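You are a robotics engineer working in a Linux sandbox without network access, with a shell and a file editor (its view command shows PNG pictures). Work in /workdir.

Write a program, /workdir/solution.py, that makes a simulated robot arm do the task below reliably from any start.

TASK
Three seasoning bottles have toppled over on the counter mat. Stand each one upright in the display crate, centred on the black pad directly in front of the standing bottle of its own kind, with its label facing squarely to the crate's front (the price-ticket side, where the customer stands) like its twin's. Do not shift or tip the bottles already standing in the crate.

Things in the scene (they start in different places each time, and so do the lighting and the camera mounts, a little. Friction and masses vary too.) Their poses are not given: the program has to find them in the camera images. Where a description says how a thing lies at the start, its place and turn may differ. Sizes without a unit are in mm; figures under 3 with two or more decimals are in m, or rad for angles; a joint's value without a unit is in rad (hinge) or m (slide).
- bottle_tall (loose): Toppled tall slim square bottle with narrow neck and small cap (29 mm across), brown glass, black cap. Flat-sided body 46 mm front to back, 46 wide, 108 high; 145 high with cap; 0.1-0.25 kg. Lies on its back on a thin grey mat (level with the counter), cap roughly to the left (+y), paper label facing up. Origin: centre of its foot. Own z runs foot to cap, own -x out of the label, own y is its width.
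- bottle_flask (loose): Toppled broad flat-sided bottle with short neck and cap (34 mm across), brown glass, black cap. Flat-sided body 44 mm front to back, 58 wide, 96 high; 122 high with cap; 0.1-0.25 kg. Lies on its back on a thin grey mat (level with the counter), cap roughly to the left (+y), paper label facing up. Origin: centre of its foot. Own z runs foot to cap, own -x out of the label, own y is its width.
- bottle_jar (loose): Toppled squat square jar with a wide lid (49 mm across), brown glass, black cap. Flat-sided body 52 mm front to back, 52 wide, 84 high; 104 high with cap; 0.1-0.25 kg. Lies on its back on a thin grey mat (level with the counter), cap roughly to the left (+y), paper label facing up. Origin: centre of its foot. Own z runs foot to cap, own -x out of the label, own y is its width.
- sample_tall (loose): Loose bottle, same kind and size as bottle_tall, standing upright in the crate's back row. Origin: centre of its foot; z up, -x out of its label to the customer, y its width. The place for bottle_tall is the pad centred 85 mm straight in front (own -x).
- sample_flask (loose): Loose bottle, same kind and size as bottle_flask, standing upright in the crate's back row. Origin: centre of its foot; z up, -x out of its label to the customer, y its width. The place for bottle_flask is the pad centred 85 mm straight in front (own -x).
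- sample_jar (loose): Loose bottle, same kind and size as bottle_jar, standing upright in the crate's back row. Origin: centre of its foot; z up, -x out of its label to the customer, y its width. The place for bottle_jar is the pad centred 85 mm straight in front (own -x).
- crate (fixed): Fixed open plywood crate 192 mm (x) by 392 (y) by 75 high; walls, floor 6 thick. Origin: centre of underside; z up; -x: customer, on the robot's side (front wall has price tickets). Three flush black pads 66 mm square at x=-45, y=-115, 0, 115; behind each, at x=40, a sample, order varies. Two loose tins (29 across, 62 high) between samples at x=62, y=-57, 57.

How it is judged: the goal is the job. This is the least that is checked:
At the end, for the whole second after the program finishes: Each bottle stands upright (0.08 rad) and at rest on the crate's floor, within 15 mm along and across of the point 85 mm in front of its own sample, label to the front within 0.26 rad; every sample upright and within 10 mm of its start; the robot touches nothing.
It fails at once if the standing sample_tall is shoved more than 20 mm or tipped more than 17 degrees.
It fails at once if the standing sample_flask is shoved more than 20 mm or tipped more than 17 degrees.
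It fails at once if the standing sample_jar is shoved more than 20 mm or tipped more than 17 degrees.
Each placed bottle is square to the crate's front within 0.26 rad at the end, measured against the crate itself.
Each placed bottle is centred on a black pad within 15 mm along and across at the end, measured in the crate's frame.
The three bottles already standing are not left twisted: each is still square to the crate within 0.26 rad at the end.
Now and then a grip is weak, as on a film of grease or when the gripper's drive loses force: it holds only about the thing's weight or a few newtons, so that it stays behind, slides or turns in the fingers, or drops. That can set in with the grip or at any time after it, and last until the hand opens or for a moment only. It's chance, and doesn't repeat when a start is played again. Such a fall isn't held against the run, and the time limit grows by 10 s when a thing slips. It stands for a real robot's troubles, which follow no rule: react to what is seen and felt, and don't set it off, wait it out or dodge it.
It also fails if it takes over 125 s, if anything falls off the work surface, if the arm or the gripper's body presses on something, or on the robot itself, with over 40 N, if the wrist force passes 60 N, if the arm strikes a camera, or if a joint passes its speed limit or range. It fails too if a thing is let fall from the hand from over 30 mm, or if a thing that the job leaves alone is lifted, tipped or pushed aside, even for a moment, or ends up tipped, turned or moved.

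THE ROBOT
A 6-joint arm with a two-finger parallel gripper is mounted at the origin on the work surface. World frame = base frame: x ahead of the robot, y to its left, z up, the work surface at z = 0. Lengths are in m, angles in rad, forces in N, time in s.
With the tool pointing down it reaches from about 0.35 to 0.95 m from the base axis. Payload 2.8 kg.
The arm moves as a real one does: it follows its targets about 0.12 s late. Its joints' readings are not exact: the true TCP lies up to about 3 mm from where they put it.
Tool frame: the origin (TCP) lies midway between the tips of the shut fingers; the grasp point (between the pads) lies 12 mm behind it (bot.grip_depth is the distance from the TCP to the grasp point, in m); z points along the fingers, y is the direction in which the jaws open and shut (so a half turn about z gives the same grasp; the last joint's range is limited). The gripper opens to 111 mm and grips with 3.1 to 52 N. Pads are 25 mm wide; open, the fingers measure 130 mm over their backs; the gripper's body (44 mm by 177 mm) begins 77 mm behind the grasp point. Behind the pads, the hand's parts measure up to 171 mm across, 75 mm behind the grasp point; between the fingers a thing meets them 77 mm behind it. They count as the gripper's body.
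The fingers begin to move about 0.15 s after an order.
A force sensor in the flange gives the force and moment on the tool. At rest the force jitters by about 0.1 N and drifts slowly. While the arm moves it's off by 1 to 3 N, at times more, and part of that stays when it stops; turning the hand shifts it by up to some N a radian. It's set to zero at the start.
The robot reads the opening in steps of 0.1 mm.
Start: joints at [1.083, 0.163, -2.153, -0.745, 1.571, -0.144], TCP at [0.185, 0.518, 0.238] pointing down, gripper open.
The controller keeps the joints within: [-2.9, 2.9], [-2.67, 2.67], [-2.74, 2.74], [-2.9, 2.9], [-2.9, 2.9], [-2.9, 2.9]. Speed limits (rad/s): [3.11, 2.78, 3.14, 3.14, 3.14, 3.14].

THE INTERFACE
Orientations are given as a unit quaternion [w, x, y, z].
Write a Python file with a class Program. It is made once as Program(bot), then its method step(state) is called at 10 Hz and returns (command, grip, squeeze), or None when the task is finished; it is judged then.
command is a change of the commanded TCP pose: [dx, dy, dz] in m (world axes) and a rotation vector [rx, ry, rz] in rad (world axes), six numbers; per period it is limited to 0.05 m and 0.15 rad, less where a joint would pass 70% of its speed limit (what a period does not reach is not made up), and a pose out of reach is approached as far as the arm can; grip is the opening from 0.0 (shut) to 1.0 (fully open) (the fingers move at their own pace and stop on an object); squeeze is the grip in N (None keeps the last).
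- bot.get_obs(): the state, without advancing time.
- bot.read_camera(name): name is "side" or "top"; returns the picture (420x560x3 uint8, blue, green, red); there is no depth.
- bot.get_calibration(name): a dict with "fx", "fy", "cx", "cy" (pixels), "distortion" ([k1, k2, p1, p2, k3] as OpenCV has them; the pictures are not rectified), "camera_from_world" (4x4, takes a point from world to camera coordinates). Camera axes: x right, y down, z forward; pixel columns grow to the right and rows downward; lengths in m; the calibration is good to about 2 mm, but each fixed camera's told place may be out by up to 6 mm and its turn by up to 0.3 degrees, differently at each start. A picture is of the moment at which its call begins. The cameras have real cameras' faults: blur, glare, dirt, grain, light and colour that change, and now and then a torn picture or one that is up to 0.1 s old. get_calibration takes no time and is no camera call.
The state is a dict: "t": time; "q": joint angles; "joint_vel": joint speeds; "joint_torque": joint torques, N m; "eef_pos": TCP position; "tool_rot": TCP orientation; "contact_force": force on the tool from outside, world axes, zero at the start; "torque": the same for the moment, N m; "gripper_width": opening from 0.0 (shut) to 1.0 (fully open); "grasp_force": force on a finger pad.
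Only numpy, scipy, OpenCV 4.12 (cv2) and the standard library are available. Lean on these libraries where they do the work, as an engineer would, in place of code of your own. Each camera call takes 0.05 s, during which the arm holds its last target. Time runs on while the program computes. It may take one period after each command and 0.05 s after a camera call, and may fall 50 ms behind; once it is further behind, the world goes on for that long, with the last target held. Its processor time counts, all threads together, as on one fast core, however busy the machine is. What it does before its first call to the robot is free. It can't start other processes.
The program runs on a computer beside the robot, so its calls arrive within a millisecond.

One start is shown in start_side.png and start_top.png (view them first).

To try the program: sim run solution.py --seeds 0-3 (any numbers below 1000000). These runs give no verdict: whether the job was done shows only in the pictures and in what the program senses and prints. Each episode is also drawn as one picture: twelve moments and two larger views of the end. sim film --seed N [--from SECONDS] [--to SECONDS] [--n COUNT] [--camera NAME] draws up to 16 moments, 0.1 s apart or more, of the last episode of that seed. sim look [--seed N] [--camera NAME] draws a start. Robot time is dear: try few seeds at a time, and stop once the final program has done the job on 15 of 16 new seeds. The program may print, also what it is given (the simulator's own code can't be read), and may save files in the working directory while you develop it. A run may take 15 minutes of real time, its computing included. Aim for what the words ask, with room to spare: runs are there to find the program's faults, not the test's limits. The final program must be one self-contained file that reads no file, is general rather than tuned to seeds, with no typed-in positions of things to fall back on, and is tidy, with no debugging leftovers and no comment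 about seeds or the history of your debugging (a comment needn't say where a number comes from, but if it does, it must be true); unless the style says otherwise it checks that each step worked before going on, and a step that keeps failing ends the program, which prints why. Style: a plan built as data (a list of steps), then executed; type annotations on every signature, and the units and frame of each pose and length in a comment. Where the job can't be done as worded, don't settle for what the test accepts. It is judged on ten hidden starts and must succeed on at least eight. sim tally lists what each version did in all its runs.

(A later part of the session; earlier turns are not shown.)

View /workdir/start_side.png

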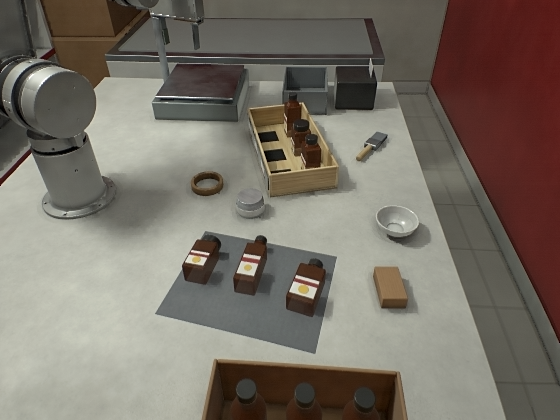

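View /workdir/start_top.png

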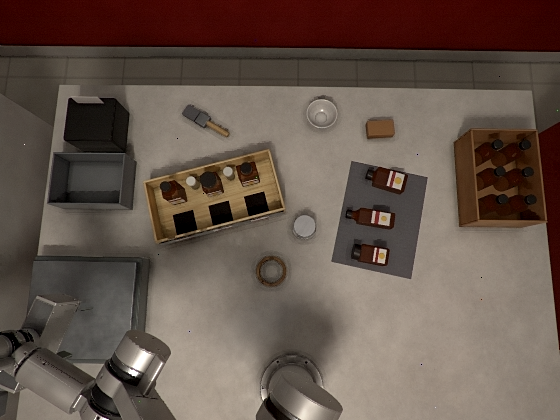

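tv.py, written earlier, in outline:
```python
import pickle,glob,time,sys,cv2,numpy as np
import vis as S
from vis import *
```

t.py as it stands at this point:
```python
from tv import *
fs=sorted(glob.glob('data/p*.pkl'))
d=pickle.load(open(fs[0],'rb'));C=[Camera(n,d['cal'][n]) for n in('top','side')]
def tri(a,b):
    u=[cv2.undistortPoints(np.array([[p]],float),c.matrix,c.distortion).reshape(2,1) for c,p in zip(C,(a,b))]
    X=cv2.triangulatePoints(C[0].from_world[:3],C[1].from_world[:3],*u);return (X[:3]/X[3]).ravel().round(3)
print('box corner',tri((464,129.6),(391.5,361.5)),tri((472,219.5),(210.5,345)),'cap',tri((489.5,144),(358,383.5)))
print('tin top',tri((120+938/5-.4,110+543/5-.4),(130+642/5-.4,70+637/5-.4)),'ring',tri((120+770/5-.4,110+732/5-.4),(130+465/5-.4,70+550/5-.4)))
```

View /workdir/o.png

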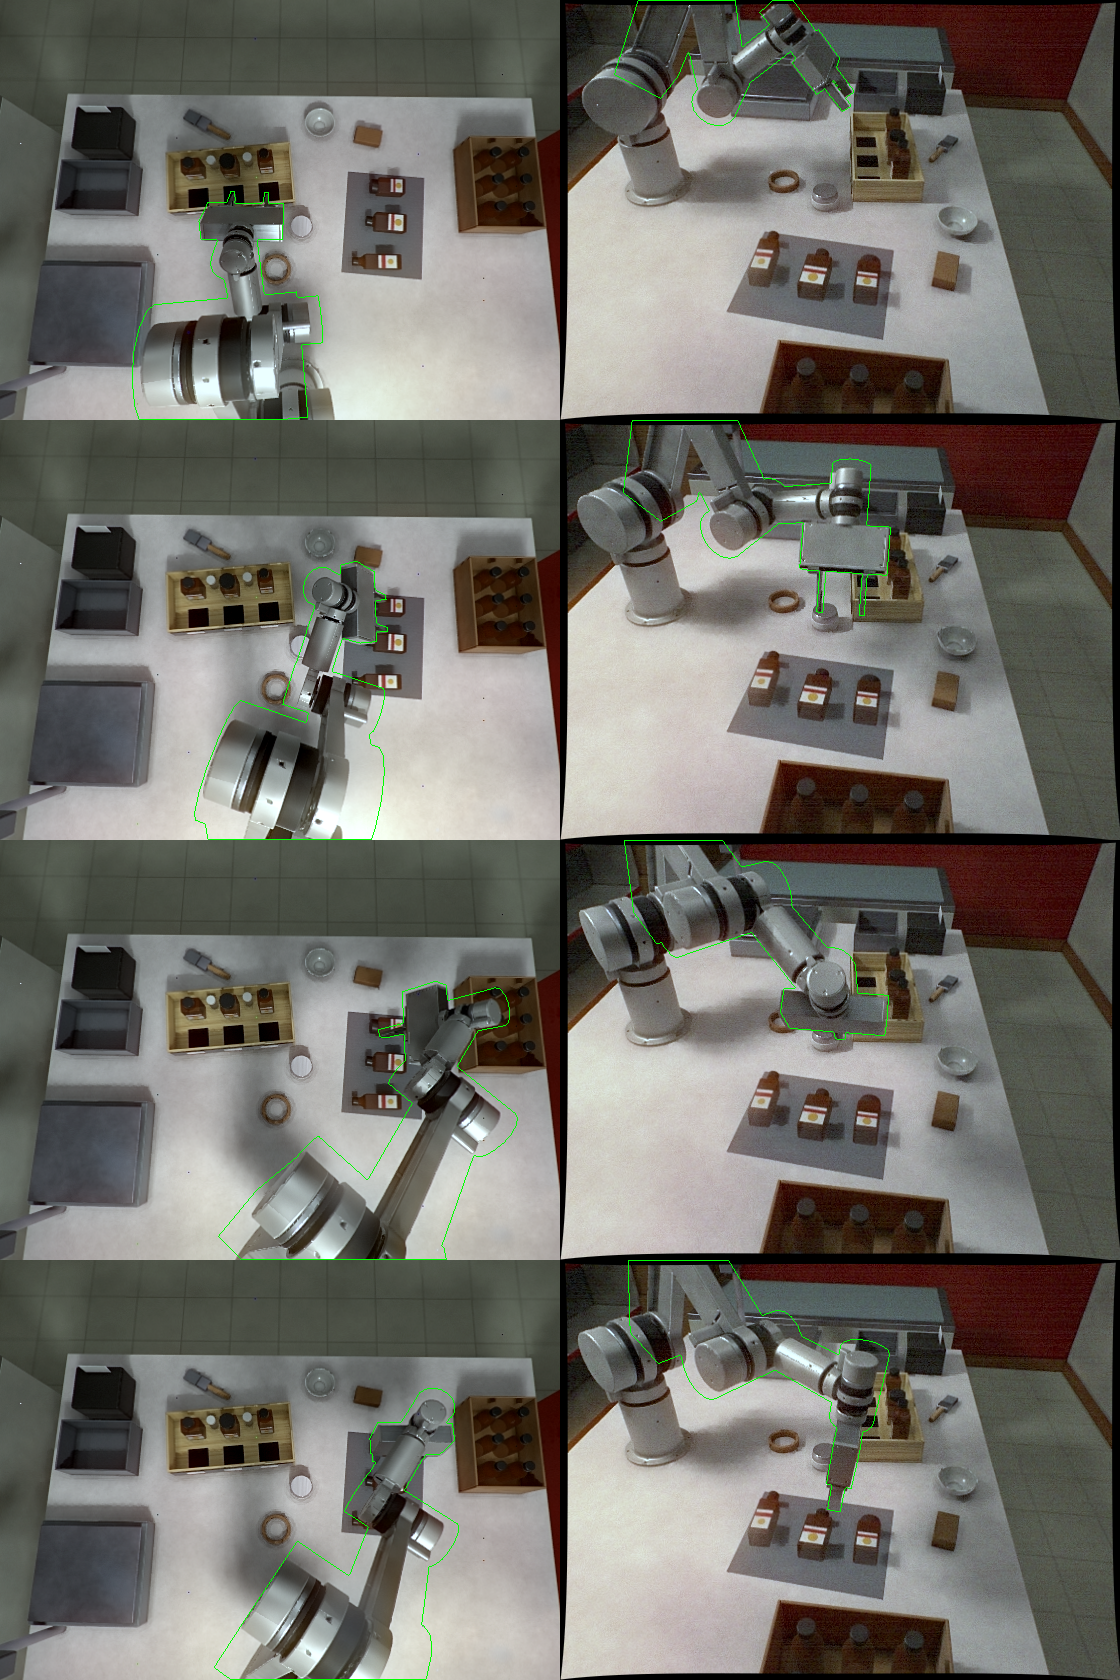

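```bash
cd /workdir; cat > t.py <<'E'
from tv import *
F=pickle.load(open('fits.pkl','rb'))
for i in (3,9,10,15,19):
  f,c,B=F[i];b=min(B,key=lambda b:b.centre[0]);print(i,b.kind.name,b.centre.round(3))
  for T in list(to_counter(b,[],c,.0115))[:12]:
    if abs(joints_for(T.start.pose@T.grip.tcp)[5])>1.6:continue
    r=[]
    for p in (T.start.pose@T.grip.tcp,hover_over(T.start.pose@T.grip.tcp),T.goal.pose@T.grip.tcp):
        q=joints_for(p)
        r.append(None if q is None else (q.round(2).tolist(),link_poses(q)[2][2,3].round(3).item(),link_poses(q)[3][:3,3].round(3).tolist()))
    print('  ',round(math.acos(-(T.start.pose@T.grip.tcp)[2,2]),2),r)
E
python3 t.py
```

```text
3 flask [ 0.397 -0.266  0.022]
   0.6 [([-0.56, 1.36, -2.47, -2.71, 1.16, 0.68], 0.114, [0.365, -0.135, 0.21]), None, ([-0.92, 0.67, -1.75, 0.07, 1.91, 0.25], 0.358, [0.44, -0.445, 0.182])]
   0.5 [([-0.59, 1.27, -2.51, -2.59, 1.24, 0.68], 0.14, [0.37, -0.153, 0.221]), None, ([-0.92, 0.73, -1.66, 0.22, 1.93, 0.21], 0.352, [0.442, -0.455, 0.164])]
   0.4 [([-0.62, 1.17, -2.54, -2.44, 1.31, 0.67], 0.164, [0.374, -0.172, 0.231]), ([-0.62, 0.28, -2.63, -1.65, 1.31, 0.67], 0.357, [0.374, -0.172, 0.424]), ([-0.93, 0.79, -1.56, 0.36, 1.94, 0.17], 0.343, [0.444, -0.463, 0.144])]
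   0.3 [([-0.66, 1.06, -2.55, -2.28, 1.38, 0.66], 0.187, [0.379, -0.193, 0.238]), ([-0.66, 0.19, -2.58, -1.43, 1.38, 0.66], 0.38, [0.379, -0.193, 0.431]), ([-0.93, 0.86, -1.46, 0.5, 1.95, 0.12], 0.331, [0.445, -0.47, 0.123])]
   0.6 [([-0.56, 1.36, -2.47, -2.71, 1.16, 0.68], 0.114, [0.365, -0.135, 0.21]), None, ([-0.92, 0.67, -1.75, 0.07, 1.91, 0.25], 0.358, [0.44, -0.445, 0.182])]
   0.5 [([-0.59, 1.27, -2.51, -2.59, 1.24, 0.68], 0.14, [0.37, -0.153, 0.221]), None, ([-0.92, 0.73, -1.66, 0.22, 1.93, 0.21], 0.352, [0.442, -0.455, 0.164])]
9 flask [ 0.364 -0.269  0.022]
   0.7 [([-0.49, 1.22, -2.52, -2.38, 0.9, 1.23], 0.15, [0.398, -0.121, 0.196]), None, ([-1.07, 0.53, -2.12, -0.35, 2.1, 0.51], 0.346, [0.326, -0.437, 0.2])]
   0.6 [([-0.53, 1.16, -2.54, -2.33, 1.0, 1.21], 0.166, [0.394, -0.138, 0.21]), ([-0.53, 0.27, -2.63, -1.54, 1.0, 1.21], 0.357, [0.394, -0.138, 0.401]), ([-1.09, 0.57, -2.04, -0.2, 2.13, 0.45], 0.345, [0.323, -0.449, 0.182])]
   0.5 [([-0.57, 1.1, -2.56, -2.27, 1.1, 1.18], 0.181, [0.39, -0.156, 0.221]), ([-0.57, 0.2, -2.61, -1.43, 1.1, 1.18], 0.373, [0.39, -0.156, 0.413]), ([-1.1, 0.61, -1.96, -0.05, 2.17, 0.38], 0.342, [0.321, -0.459, 0.164])]
   0.8 [([-0.45, 1.28, -2.49, -2.42, 0.8, 1.25], 0.132, [0.401, -0.105, 0.181]), None, ([-1.06, 0.51, -2.19, -0.51, 2.06, 0.58], 0.344, [0.329, -0.423, 0.216])]
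   0.4 [([-0.62, 1.04, -2.57, -2.2, 1.2, 1.15], 0.196, [0.385, -0.176, 0.231]), ([-0.62, 0.14, -2.59, -1.32, 1.2, 1.15], 0.389, [0.385, -0.176, 0.424]), ([-1.11, 0.66, -1.87, 0.1, 2.19, 0.31], 0.336, [0.319, -0.467, 0.144])]
   0.3 [([-0.66, 0.97, -2.58, -2.11, 1.3, 1.12], 0.21, [0.381, -0.196, 0.238]), ([-0.66, 0.09, -2.56, -1.21, 1.3, 1.12], 0.403, [0.381, -0.196, 0.431]), ([-1.12, 0.73, -1.78, 0.26, 2.21, 0.23], 0.327, [0.318, -0.474, 0.123])]
10 jar [ 0.385 -0.308  0.026]
   0.7 [([-0.62, 1.43, -2.38, -2.79, 1.11, 0.62], 0.082, [0.356, -0.159, 0.196]), None, ([-0.97, 0.66, -1.79, -0.05, 1.88, 0.27], 0.355, [0.418, -0.472, 0.194])]
   0.6 [([-0.65, 1.34, -2.44, -2.68, 1.19, 0.63], 0.11, [0.359, -0.176, 0.21]), None, ([-0.98, 0.71, -1.7, 0.09, 1.9, 0.23], 0.352, [0.42, -0.485, 0.176])]
   0.5 [([-0.68, 1.25, -2.48, -2.55, 1.26, 0.63], 0.136, [0.363, -0.194, 0.221]), ([-0.68, 0.42, -2.63, -1.88, 1.26, 0.63], 0.328, [0.363, -0.194, 0.413]), ([-0.99, 0.77, -1.6, 0.24, 1.91, 0.19], 0.346, [0.422, -0.495, 0.158])]
   0.4 [([-0.72, 1.15, -2.5, -2.4, 1.33, 0.62], 0.162, [0.367, -0.214, 0.231]), ([-0.72, 0.3, -2.59, -1.65, 1.33, 0.62], 0.354, [0.367, -0.214, 0.424]), ([-0.99, 0.83, -1.5, 0.39, 1.92, 0.16], 0.337, [0.424, -0.503, 0.138])]
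   0.3 [([-0.74, 1.04, -2.51, -2.23, 1.4, 0.61], 0.185, [0.371, -0.234, 0.238]), ([-0.74, 0.21, -2.55, -1.44, 1.4, 0.61], 0.378, [0.371, -0.234, 0.431]), ([-1.0, 0.9, -1.39, 0.53, 1.93, 0.12], 0.325, [0.425, -0.51, 0.117])]
   0.7 [([-0.62, 1.43, -2.38, -2.79, 1.11, 0.62], 0.082, [0.356, -0.159, 0.196]), None, ([-0.97, 0.66, -1.79, -0.05, 1.88, 0.27], 0.355, [0.418, -0.472, 0.194])]
15 flask [ 0.367 -0.303  0.022]
   0.6 [([-0.66, 1.37, -2.47, -2.73, 1.17, 0.66], 0.112, [0.346, -0.17, 0.21]), None, ([-1.01, 0.67, -1.75, 0.08, 1.9, 0.24], 0.358, [0.395, -0.485, 0.182])]
   0.5 [([-0.7, 1.28, -2.51, -2.61, 1.25, 0.66], 0.138, [0.349, -0.188, 0.221]), None, ([-1.02, 0.73, -1.66, 0.22, 1.92, 0.2], 0.352, [0.396, -0.495, 0.164])]
   0.4 [([-0.73, 1.18, -2.54, -2.46, 1.32, 0.65], 0.163, [0.352, -0.208, 0.231]), ([-0.73, 0.28, -2.64, -1.66, 1.32, 0.65], 0.356, [0.352, -0.208, 0.424]), ([-1.03, 0.79, -1.56, 0.36, 1.93, 0.16], 0.343, [0.397, -0.504, 0.144])]
   0.3 [([-0.76, 1.07, -2.55, -2.29, 1.39, 0.64], 0.186, [0.355, -0.228, 0.238]), ([-0.76, 0.18, -2.59, -1.44, 1.39, 0.64], 0.379, [0.355, -0.228, 0.431]), ([-1.03, 0.86, -1.46, 0.5, 1.94, 0.12], 0.331, [0.398, -0.51, 0.123])]
   0.6 [([-0.66, 1.37, -2.47, -2.73, 1.17, 0.66], 0.112, [0.346, -0.17, 0.21]), None, ([-1.01, 0.67, -1.75, 0.08, 1.9, 0.24], 0.358, [0.395, -0.485, 0.182])]
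   0.5 [([-0.7, 1.28, -2.51, -2.61, 1.25, 0.66], 0.138, [0.349, -0.188, 0.221]), None, ([-1.02, 0.73, -1.66, 0.22, 1.92, 0.2], 0.352, [0.396, -0.495, 0.164])]
19 jar [ 0.389 -0.294  0.026]
   0.6 [([-0.63, 1.35, -2.45, -2.7, 1.19, 0.63], 0.11, [0.36, -0.163, 0.21]), None, ([-0.96, 0.7, -1.72, 0.08, 1.89, 0.23], 0.352, [0.427, -0.47, 0.176])]
   0.5 [([-0.66, 1.26, -2.49, -2.57, 1.26, 0.63], 0.137, [0.364, -0.181, 0.221]), None, ([-0.96, 0.76, -1.62, 0.23, 1.91, 0.19], 0.346, [0.43, -0.48, 0.158])]
   0.4 [([-0.69, 1.16, -2.51, -2.42, 1.33, 0.63], 0.162, [0.368, -0.2, 0.231]), ([-0.69, 0.3, -2.61, -1.66, 1.33, 0.63], 0.354, [0.368, -0.2, 0.424]), ([-0.97, 0.82, -1.52, 0.37, 1.92, 0.16], 0.337, [0.432, -0.489, 0.138])]
   0.3 [([-0.72, 1.05, -2.53, -2.25, 1.39, 0.61], 0.186, [0.372, -0.221, 0.238]), ([-0.72, 0.21, -2.56, -1.44, 1.39, 0.61], 0.379, [0.372, -0.221, 0.431]), ([-0.97, 0.89, -1.42, 0.52, 1.93, 0.12], 0.325, [0.433, -0.495, 0.117])]
   0.6 [([-0.63, 1.35, -2.45, -2.7, 1.19, 0.63], 0.11, [0.36, -0.163, 0.21]), None, ([-0.96, 0.7, -1.72, 0.08, 1.89, 0.23], 0.352, [0.427, -0.47, 0.176])]
   0.5 [([-0.66, 1.26, -2.49, -2.57, 1.26, 0.63], 0.137, [0.364, -0.181, 0.221]), None, ([-0.96, 0.76, -1.62, 0.23, 1.91, 0.19], 0.346, [0.43, -0.48, 0.158])]
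```

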